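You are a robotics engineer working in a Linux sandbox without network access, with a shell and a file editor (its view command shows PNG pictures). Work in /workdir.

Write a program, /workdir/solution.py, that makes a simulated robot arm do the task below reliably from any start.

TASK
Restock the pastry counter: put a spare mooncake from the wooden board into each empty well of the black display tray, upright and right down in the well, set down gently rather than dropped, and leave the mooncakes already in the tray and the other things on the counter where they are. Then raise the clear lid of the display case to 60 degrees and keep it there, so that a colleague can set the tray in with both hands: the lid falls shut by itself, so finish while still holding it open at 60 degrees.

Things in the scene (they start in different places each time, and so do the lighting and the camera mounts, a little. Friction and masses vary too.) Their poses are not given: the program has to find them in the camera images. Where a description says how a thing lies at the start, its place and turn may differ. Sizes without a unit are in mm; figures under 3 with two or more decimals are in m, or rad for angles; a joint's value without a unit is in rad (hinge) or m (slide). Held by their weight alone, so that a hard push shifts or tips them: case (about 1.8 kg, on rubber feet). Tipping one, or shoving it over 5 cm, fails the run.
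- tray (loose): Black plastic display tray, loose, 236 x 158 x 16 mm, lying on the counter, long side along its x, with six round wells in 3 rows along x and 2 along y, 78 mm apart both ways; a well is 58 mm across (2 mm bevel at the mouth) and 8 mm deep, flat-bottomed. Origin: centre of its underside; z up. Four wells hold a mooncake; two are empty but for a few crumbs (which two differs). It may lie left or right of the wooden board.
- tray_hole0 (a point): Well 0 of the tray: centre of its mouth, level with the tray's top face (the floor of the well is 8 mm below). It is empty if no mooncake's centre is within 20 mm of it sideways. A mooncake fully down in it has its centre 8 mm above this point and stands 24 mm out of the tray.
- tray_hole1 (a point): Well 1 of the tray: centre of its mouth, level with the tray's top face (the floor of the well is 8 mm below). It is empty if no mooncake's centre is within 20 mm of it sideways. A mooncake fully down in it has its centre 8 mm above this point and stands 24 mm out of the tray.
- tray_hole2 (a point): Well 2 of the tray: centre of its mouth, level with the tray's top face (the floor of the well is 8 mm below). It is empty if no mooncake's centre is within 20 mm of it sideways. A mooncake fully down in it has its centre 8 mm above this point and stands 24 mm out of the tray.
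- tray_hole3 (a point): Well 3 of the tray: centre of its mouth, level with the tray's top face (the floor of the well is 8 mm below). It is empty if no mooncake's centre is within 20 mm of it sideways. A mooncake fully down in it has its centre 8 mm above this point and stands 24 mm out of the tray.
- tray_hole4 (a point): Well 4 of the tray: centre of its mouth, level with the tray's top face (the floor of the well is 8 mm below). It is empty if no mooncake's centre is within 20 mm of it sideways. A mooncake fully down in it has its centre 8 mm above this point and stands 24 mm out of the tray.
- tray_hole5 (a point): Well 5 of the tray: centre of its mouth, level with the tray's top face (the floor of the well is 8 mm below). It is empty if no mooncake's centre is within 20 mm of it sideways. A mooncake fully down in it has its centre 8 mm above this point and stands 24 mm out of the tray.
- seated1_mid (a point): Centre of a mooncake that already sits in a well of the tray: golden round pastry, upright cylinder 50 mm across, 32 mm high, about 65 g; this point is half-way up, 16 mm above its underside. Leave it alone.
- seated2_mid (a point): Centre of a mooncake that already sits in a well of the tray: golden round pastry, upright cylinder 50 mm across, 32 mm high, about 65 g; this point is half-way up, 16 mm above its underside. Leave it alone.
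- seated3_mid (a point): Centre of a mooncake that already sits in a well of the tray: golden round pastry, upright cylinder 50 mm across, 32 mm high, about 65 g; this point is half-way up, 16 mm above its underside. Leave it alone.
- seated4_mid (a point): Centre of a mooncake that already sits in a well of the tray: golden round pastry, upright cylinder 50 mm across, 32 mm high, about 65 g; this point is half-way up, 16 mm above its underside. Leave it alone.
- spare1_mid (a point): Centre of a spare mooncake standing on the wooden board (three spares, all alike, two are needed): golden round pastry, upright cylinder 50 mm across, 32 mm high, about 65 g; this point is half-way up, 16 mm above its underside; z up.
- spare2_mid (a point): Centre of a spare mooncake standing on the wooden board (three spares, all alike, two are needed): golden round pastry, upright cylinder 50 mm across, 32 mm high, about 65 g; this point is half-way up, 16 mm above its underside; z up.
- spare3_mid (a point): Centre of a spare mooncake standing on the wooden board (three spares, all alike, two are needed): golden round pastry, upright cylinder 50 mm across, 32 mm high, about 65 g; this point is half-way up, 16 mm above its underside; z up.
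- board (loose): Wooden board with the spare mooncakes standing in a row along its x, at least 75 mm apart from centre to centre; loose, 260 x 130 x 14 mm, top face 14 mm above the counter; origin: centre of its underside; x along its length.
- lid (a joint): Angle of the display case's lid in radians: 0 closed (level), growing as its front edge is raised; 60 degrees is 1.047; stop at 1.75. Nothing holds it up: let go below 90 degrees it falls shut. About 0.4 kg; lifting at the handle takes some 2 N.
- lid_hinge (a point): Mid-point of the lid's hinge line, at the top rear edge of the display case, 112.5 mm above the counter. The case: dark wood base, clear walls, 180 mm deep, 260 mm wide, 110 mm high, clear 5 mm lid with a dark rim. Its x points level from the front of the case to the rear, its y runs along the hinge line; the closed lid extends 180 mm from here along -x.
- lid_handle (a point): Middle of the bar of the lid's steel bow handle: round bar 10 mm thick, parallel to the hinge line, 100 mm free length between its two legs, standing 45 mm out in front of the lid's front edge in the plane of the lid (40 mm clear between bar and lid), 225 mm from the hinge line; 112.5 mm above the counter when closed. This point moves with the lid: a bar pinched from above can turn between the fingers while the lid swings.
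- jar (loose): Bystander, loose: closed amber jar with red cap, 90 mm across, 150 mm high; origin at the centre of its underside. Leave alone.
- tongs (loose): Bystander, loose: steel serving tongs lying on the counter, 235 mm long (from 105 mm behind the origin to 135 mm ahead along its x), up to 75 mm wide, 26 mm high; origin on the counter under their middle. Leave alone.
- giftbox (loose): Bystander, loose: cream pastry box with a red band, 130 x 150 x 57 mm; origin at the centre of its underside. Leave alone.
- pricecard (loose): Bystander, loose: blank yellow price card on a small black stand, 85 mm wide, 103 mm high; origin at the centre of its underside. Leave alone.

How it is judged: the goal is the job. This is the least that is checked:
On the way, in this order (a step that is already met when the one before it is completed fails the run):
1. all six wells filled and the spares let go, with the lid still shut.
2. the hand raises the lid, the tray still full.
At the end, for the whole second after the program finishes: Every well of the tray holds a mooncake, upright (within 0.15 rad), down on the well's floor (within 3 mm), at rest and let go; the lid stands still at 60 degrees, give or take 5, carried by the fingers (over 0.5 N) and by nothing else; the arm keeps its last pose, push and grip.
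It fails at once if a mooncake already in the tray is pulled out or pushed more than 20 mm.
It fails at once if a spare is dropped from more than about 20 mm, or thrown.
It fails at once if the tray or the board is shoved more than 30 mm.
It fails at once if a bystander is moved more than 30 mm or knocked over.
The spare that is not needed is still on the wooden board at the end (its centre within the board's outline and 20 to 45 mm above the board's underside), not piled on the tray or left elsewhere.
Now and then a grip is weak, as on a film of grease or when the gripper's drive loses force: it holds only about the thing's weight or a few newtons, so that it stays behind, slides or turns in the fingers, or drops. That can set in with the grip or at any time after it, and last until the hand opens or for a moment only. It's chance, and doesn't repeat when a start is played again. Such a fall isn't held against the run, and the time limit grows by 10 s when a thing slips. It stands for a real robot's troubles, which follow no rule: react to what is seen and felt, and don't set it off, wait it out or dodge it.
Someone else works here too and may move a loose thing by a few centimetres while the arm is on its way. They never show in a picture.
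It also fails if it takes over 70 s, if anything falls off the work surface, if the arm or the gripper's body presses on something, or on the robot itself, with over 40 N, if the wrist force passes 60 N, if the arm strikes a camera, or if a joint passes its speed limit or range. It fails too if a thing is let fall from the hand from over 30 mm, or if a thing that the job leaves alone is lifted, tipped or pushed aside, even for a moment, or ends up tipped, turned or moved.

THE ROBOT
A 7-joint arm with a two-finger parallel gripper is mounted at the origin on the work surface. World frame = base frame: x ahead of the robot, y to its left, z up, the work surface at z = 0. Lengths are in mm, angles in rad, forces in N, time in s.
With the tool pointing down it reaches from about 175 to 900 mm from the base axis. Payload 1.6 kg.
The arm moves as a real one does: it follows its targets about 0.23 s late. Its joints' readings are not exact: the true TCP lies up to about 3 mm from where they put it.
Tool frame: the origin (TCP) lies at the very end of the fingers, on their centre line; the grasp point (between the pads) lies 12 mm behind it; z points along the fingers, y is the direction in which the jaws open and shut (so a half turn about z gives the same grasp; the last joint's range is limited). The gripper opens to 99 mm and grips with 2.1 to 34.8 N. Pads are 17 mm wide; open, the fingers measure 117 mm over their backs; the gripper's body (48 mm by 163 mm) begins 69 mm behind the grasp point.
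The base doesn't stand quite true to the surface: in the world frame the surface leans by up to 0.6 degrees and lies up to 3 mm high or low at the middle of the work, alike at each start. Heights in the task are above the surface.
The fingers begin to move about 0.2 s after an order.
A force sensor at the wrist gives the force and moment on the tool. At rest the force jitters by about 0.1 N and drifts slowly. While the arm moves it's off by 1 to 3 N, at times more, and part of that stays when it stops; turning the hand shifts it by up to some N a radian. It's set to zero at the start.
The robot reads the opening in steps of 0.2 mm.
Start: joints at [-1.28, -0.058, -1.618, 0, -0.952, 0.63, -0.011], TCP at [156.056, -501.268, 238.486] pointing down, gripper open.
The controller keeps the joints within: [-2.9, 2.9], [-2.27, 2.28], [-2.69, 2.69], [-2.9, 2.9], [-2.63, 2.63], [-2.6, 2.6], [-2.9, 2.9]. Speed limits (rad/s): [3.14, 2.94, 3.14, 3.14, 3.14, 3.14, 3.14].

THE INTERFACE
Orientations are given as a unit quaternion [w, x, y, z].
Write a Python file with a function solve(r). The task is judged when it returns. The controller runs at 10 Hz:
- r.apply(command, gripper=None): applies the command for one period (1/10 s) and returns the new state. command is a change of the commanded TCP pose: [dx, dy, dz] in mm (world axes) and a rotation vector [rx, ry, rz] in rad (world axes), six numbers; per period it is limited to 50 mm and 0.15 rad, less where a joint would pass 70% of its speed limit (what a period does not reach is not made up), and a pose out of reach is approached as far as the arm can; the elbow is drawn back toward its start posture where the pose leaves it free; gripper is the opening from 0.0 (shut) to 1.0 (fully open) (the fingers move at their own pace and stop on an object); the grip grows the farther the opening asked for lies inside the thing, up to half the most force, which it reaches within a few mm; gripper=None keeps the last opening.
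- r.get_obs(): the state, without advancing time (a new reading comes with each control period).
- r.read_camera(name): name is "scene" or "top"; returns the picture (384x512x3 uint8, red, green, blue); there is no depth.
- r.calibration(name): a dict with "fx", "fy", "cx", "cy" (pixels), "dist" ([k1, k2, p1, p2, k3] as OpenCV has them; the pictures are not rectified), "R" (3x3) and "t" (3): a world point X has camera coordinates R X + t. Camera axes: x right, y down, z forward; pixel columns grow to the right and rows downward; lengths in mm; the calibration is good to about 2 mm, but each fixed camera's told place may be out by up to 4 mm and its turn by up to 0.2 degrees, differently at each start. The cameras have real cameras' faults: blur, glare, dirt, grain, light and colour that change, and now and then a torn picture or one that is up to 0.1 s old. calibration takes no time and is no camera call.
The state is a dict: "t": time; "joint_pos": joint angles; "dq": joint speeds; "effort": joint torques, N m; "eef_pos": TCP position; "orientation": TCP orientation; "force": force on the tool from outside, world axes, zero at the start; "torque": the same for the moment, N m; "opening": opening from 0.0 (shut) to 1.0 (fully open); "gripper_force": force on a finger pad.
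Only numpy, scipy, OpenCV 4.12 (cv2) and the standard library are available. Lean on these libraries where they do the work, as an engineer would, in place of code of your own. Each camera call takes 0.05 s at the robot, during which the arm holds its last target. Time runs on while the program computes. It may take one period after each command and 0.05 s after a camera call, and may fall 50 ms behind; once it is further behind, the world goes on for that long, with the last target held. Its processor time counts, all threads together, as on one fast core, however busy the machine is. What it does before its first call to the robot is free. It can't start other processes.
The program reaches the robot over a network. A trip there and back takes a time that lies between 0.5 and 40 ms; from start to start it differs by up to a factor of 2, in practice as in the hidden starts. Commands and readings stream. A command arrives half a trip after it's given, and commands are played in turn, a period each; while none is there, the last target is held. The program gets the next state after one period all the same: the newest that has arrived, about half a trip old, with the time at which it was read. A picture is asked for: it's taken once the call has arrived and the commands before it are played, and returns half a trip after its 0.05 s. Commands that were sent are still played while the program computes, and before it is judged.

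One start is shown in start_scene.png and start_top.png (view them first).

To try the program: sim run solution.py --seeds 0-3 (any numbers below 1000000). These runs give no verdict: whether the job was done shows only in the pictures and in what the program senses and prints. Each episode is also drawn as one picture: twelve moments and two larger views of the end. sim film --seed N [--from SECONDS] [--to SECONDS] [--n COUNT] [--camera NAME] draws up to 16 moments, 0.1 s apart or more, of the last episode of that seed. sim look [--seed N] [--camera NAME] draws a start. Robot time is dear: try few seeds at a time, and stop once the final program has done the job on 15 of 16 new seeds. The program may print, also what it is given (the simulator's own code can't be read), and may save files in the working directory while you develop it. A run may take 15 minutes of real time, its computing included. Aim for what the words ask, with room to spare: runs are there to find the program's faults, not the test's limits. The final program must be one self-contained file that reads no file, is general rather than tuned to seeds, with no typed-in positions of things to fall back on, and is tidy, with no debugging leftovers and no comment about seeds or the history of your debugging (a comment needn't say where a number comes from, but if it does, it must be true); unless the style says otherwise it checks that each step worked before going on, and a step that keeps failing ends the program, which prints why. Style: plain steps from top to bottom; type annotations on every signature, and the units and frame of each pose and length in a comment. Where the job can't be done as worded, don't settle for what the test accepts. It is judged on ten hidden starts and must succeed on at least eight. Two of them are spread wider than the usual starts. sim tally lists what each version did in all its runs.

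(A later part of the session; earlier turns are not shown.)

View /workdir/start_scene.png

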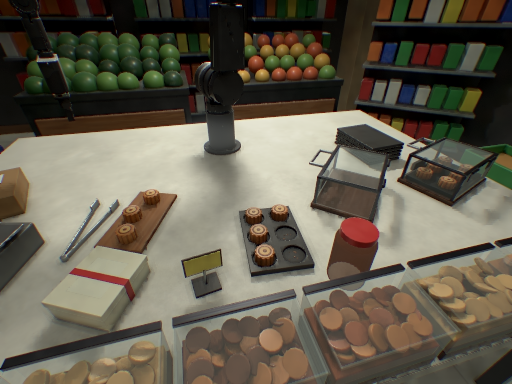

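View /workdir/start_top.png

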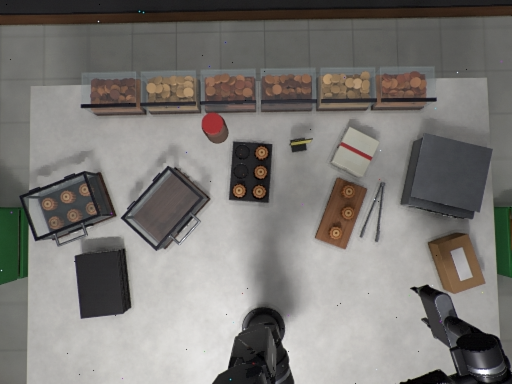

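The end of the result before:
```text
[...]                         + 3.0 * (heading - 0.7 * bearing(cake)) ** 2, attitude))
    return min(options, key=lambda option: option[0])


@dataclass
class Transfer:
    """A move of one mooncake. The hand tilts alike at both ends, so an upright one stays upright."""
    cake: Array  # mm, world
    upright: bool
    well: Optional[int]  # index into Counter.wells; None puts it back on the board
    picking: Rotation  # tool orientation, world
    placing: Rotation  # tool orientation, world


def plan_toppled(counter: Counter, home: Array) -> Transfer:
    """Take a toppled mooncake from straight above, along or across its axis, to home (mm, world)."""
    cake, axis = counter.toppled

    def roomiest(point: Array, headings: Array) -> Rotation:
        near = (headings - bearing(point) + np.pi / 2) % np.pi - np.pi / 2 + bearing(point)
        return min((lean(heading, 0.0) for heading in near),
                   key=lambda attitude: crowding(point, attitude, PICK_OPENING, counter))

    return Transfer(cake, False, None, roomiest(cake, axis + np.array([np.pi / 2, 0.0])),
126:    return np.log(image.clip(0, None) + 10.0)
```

```bash
cd /workdir; md5sum solution.py; sim run solution.py --seeds 200-207 | cut -c1-220
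```

```text
a9e45f76b2d4e5f757b5cae93b210000  solution.py
seed 200: ran (44.86 s, 1.16 s of it while the program computed)
  peaks (forces smoothed over 0.04 s; joint_speed as a share of its limit): {'wrist_N': 8.31, 'joint_speed': 0.46}
  printed:
    Six wells filled; upright spares left on the board: 1.
    Holding the lid at 60.0 degrees.
seed 201: ran (44.95 s, 1.12 s of it while the program computed)
  peaks (forces smoothed over 0.04 s; joint_speed as a share of its limit): {'wrist_N': 6.81, 'joint_speed': 0.3}
  printed:
    Six wells filled; upright spares left on the board: 1.
    Holding the lid at 62.0 degrees.
seed 202: ran (51.25 s, 1.13 s of it while the program computed)
  peaks (forces smoothed over 0.04 s; joint_speed as a share of its limit): {'wrist_N': 10.11, 'joint_speed': 0.42}
  printed:
    Six wells filled; upright spares left on the board: 1.
    Holding the lid at 60.5 degrees.
seed 203: ran (51.13 s, 1.01 s of it while the program computed)
  peaks (forces smoothed over 0.04 s; joint_speed as a share of its limit): {'wrist_N': 7.73, 'joint_speed': 0.5}; upsets: ['case was moved 23 mm at 36.8 s']
  printed:
    Six wells filled; upright spares left on the board: 1.
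    Raising the lid: the case has been moved.
    Holding the lid at 61.0 degrees.
seed 204: ran (44.04 s, 0.84 s of it while the program computed)
  peaks (forces smoothed over 0.04 s; joint_speed as a share of its limit): {'wrist_N': 7.84, 'joint_speed': 0.46}
  printed:
    Six wells filled; upright spares left on the board: 1.
    Holding the lid at 60.5 degrees.
seed 205: ran (47.08 s, 1.27 s of it while the program computed)
  peaks (forces smoothed over 0.04 s; joint_speed as a share of its limit): {'wrist_N': 6.88, 'joint_speed': 0.37}; upsets: ['case was moved 21 mm at 33.1 s']
  printed:
    Six wells filled; upright spares left on the board: 1.
    Raising the lid: the case has been moved.
    Holding the lid at 60.5 degrees.
seed 206: ran (60.34 s, 1.17 s of it while the program computed)
  peaks (forces smoothed over 0.04 s; joint_speed as a share of its limit): {'wrist_N': 8.11, 'joint_speed': 0.41}; upsets: ['case was moved 22 mm at 46.1 s']
  printed:
    Moving a mooncake: it slipped out of the fingers.
    Six wells filled; upright spares left on the board: 1.
    Raising the lid: the case has been moved.
    Holding the lid at 59.5 degrees.
seed 207: ran (49.96 s, 0.8 s of it while the program computed)
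  peaks (forces smoothed over 0.04 s; joint_speed as a share of its limit): {'wrist_N': 7.56, 'joint_speed': 0.39}; upsets: ['case was moved 16 mm at 35.1 s']
  printed:
    Six wells filled; upright spares left on the board: 1.
    Raising the lid: the case has been moved.
    Holding the lid at 60.0 degrees.
seed 200 drawn, picture: /workdir/pics/film_83_200.png
seed 201 drawn, picture: /workdir/pics/film_83_201.png
seed 202 drawn, picture: /workdir/pics/film_83_202.png
seed 203 drawn, picture: /workdir/pics/film_83_203.png
seed 204 drawn, picture: /workdir/pics/film_83_204.png
seed 205 drawn, picture: /workdir/pics/film_83_205.png
seed 206 drawn, picture: /workdir/pics/film_83_206.png
seed 207 drawn, picture: /workdir/pics/film_83_207.png
8 run
```

```bash
cd /workdir; sim run solution.py --seeds 208-215 | cut -c1-220; sim tally | tail -8; python3 - <<'E'
import cv2,glob,numpy as np
ims=[cv2.imread(sorted(glob.glob(f'/workdir/pics/film_*_{s}.png'))[-1]) for s in range(200,216)]
for k in range(2):
    o=[np.hstack([i[775:1030,100:500],i[790:1045,680:1160]]) for i in ims[k*8:k*8+8]]
    cv2.imwrite(f'/workdir/end{k}.png',np.vstack([np.hstack(o[i:i+2]) for i in range(0,8,2)]))
E
```

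View /workdir/end0.png

View /workdir/end1.png

```text
seed 208: ran (50.0 s, 0.74 s of it while the program computed)
  peaks (forces smoothed over 0.04 s; joint_speed as a share of its limit): {'wrist_N': 8.18, 'joint_speed': 0.38}
  printed:
    Six wells filled; upright spares left on the board: 1.
    Holding the lid at 60.5 degrees.
seed 209: ran (48.88 s, 0.78 s of it while the program computed)
  peaks (forces smoothed over 0.04 s; joint_speed as a share of its limit): {'wrist_N': 7.39, 'joint_speed': 0.37}
  printed:
    Six wells filled; upright spares left on the board: 1.
    Holding the lid at 60.5 degrees.
seed 210: ran (50.03 s, 0.94 s of it while the program computed)
  peaks (forces smoothed over 0.04 s; joint_speed as a share of its limit): {'wrist_N': 22.78, 'joint_speed': 0.37}; upsets: ['case was moved 23 mm at 36.0 s']
  printed:
    Six wells filled; upright spares left on the board: 1.
    Raising the lid: the hand met something on its way.
    Holding the lid at 59.0 degrees.
seed 211: ran (50.13 s, 0.82 s of it while the program computed)
  peaks (forces smoothed over 0.04 s; joint_speed as a share of its limit): {'wrist_N': 8.38, 'joint_speed': 0.43}; upsets: ['case was moved 22 mm at 36.0 s']
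  printed:
    Six wells filled; upright spares left on the board: 1.
    Raising the lid: the case has been moved.
    Holding the lid at 59.5 degrees.
seed 212: ran (47.24 s, 0.84 s of it while the program computed)
  peaks (forces smoothed over 0.04 s; joint_speed as a share of its limit): {'wrist_N': 7.36, 'joint_speed': 0.35}
  printed:
    Six wells filled; upright spares left on the board: 1.
    Holding the lid at 60.5 degrees.
seed 213: ran (54.73 s, 0.95 s of it while the program computed)
  peaks (forces smoothed over 0.04 s; joint_speed as a share of its limit): {'wrist_N': 9.34, 'joint_speed': 0.46}
  printed:
    Moving a mooncake: it slipped out of the fingers.
    Six wells filled; upright spares left on the board: 1.
    Holding the lid at 60.5 degrees.
seed 214: ran (48.96 s, 0.92 s of it while the program computed)
  peaks (forces smoothed over 0.04 s; joint_speed as a share of its limit): {'wrist_N': 7.67, 'joint_speed': 0.39}; upsets: ['case was moved 24 mm at 34.8 s']
  printed:
    Six wells filled; upright spares left on the board: 1.
    Raising the lid: the case has been moved.
    Holding the lid at 60.0 degrees.
seed 215: ran (47.93 s, 0.93 s of it while the program computed)
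  peaks (forces smoothed over 0.04 s; joint_speed as a share of its limit): {'wrist_N': 6.97, 'joint_speed': 0.37}; upsets: ['case was moved 25 mm at 33.5 s']
  printed:
    Six wells filled; upright spares left on the board: 1.
    Raising the lid: the case has been moved.
    Holding the lid at 61.0 degrees.
seed 208 drawn, picture: /workdir/pics/film_91_208.png
seed 209 drawn, picture: /workdir/pics/film_91_209.png
seed 210 drawn, picture: /workdir/pics/film_91_210.png
seed 211 drawn, picture: /workdir/pics/film_91_211.png
seed 212 drawn, picture: /workdir/pics/film_91_212.png
seed 213 drawn, picture: /workdir/pics/film_91_213.png
seed 214 drawn, picture: /workdir/pics/film_91_214.png
seed 215 drawn, picture: /workdir/pics/film_91_215.png
8 run
version 4, dev.py: 1 runs, on seeds 0; peak wrist force 12 N, highest fall 0 mm, largest shift of a thing to be left alone 0 mm
version 5, dev.py: 6 runs, on seeds 1-6; peak wrist force 9 N, highest fall 0 mm, largest shift of a thing to be left alone 0 mm
version 6, drop.py: 3 runs, on seeds 7-9; peak wrist force 35 N, highest fall 42 mm, largest shift of a thing to be left alone 1 mm
version 7, drop.py: 4 runs, on seeds 10-13; peak wrist force 16 N, highest fall 34 mm, largest shift of a thing to be left alone 0 mm
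version 8, dev.py: 7 runs, on seeds 11,14-19; peak wrist force 9 N, highest fall 0 mm, largest shift of a thing to be left alone 0 mm
version 9, shift.py: 2 runs, on seeds 112-113; peak wrist force 20 N, highest fall 0 mm, largest shift of a thing to be left alone 0 mm
version 10, shift.py: 1 runs, on seeds 111; peak wrist force 6 N, highest fall 0 mm, largest shift of a thing to be left alone 0 mm
version 11, solution.py as it stands: 16 runs, on seeds 200-215; peak wrist force 23 N, highest fall 0 mm, largest shift of a thing to be left alone 0 mm
```

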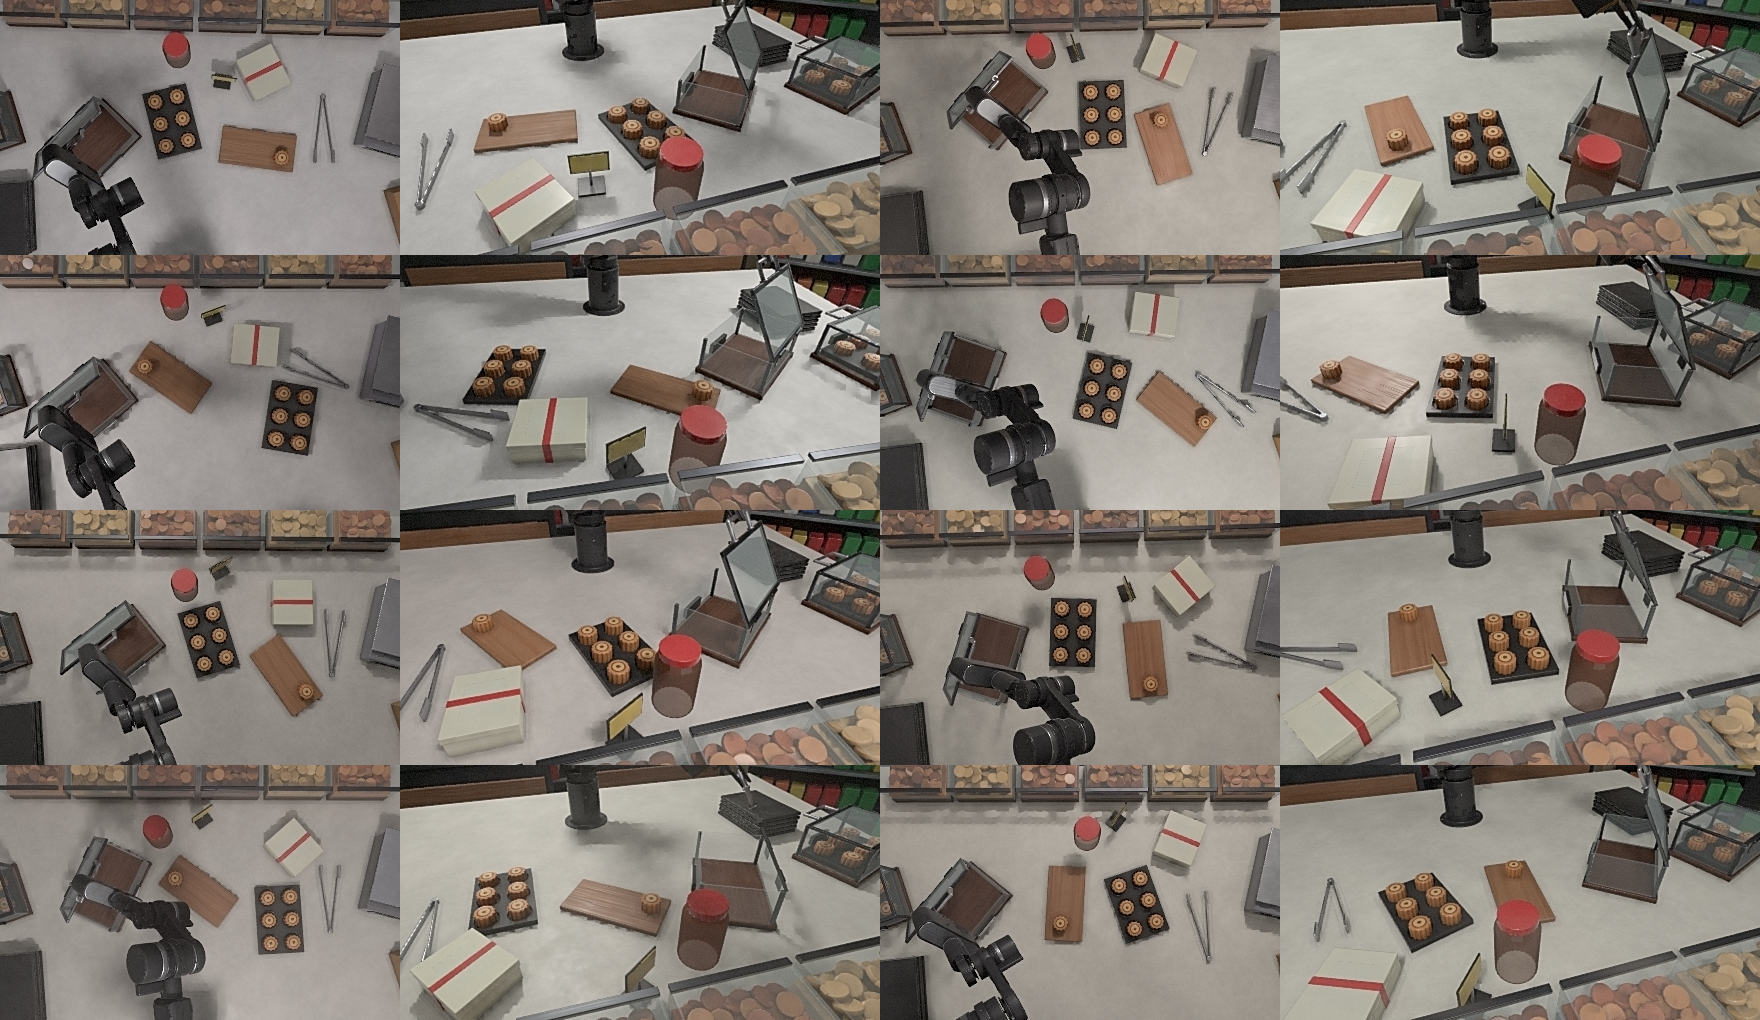

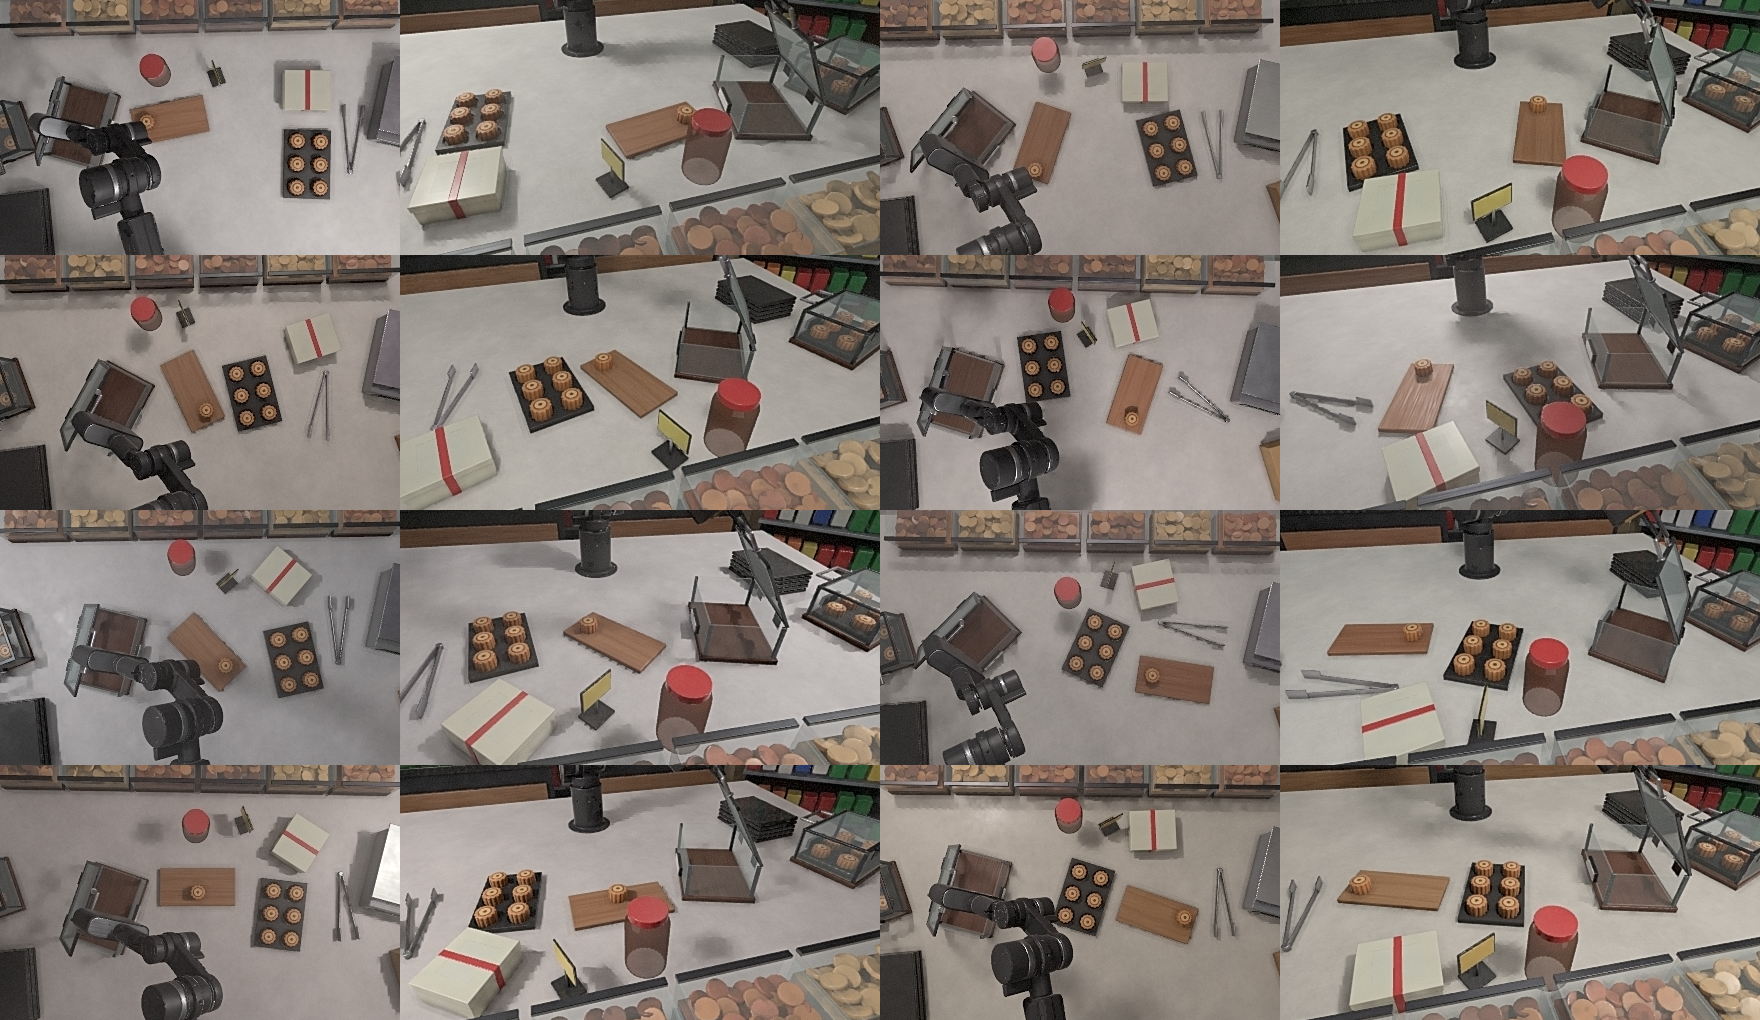

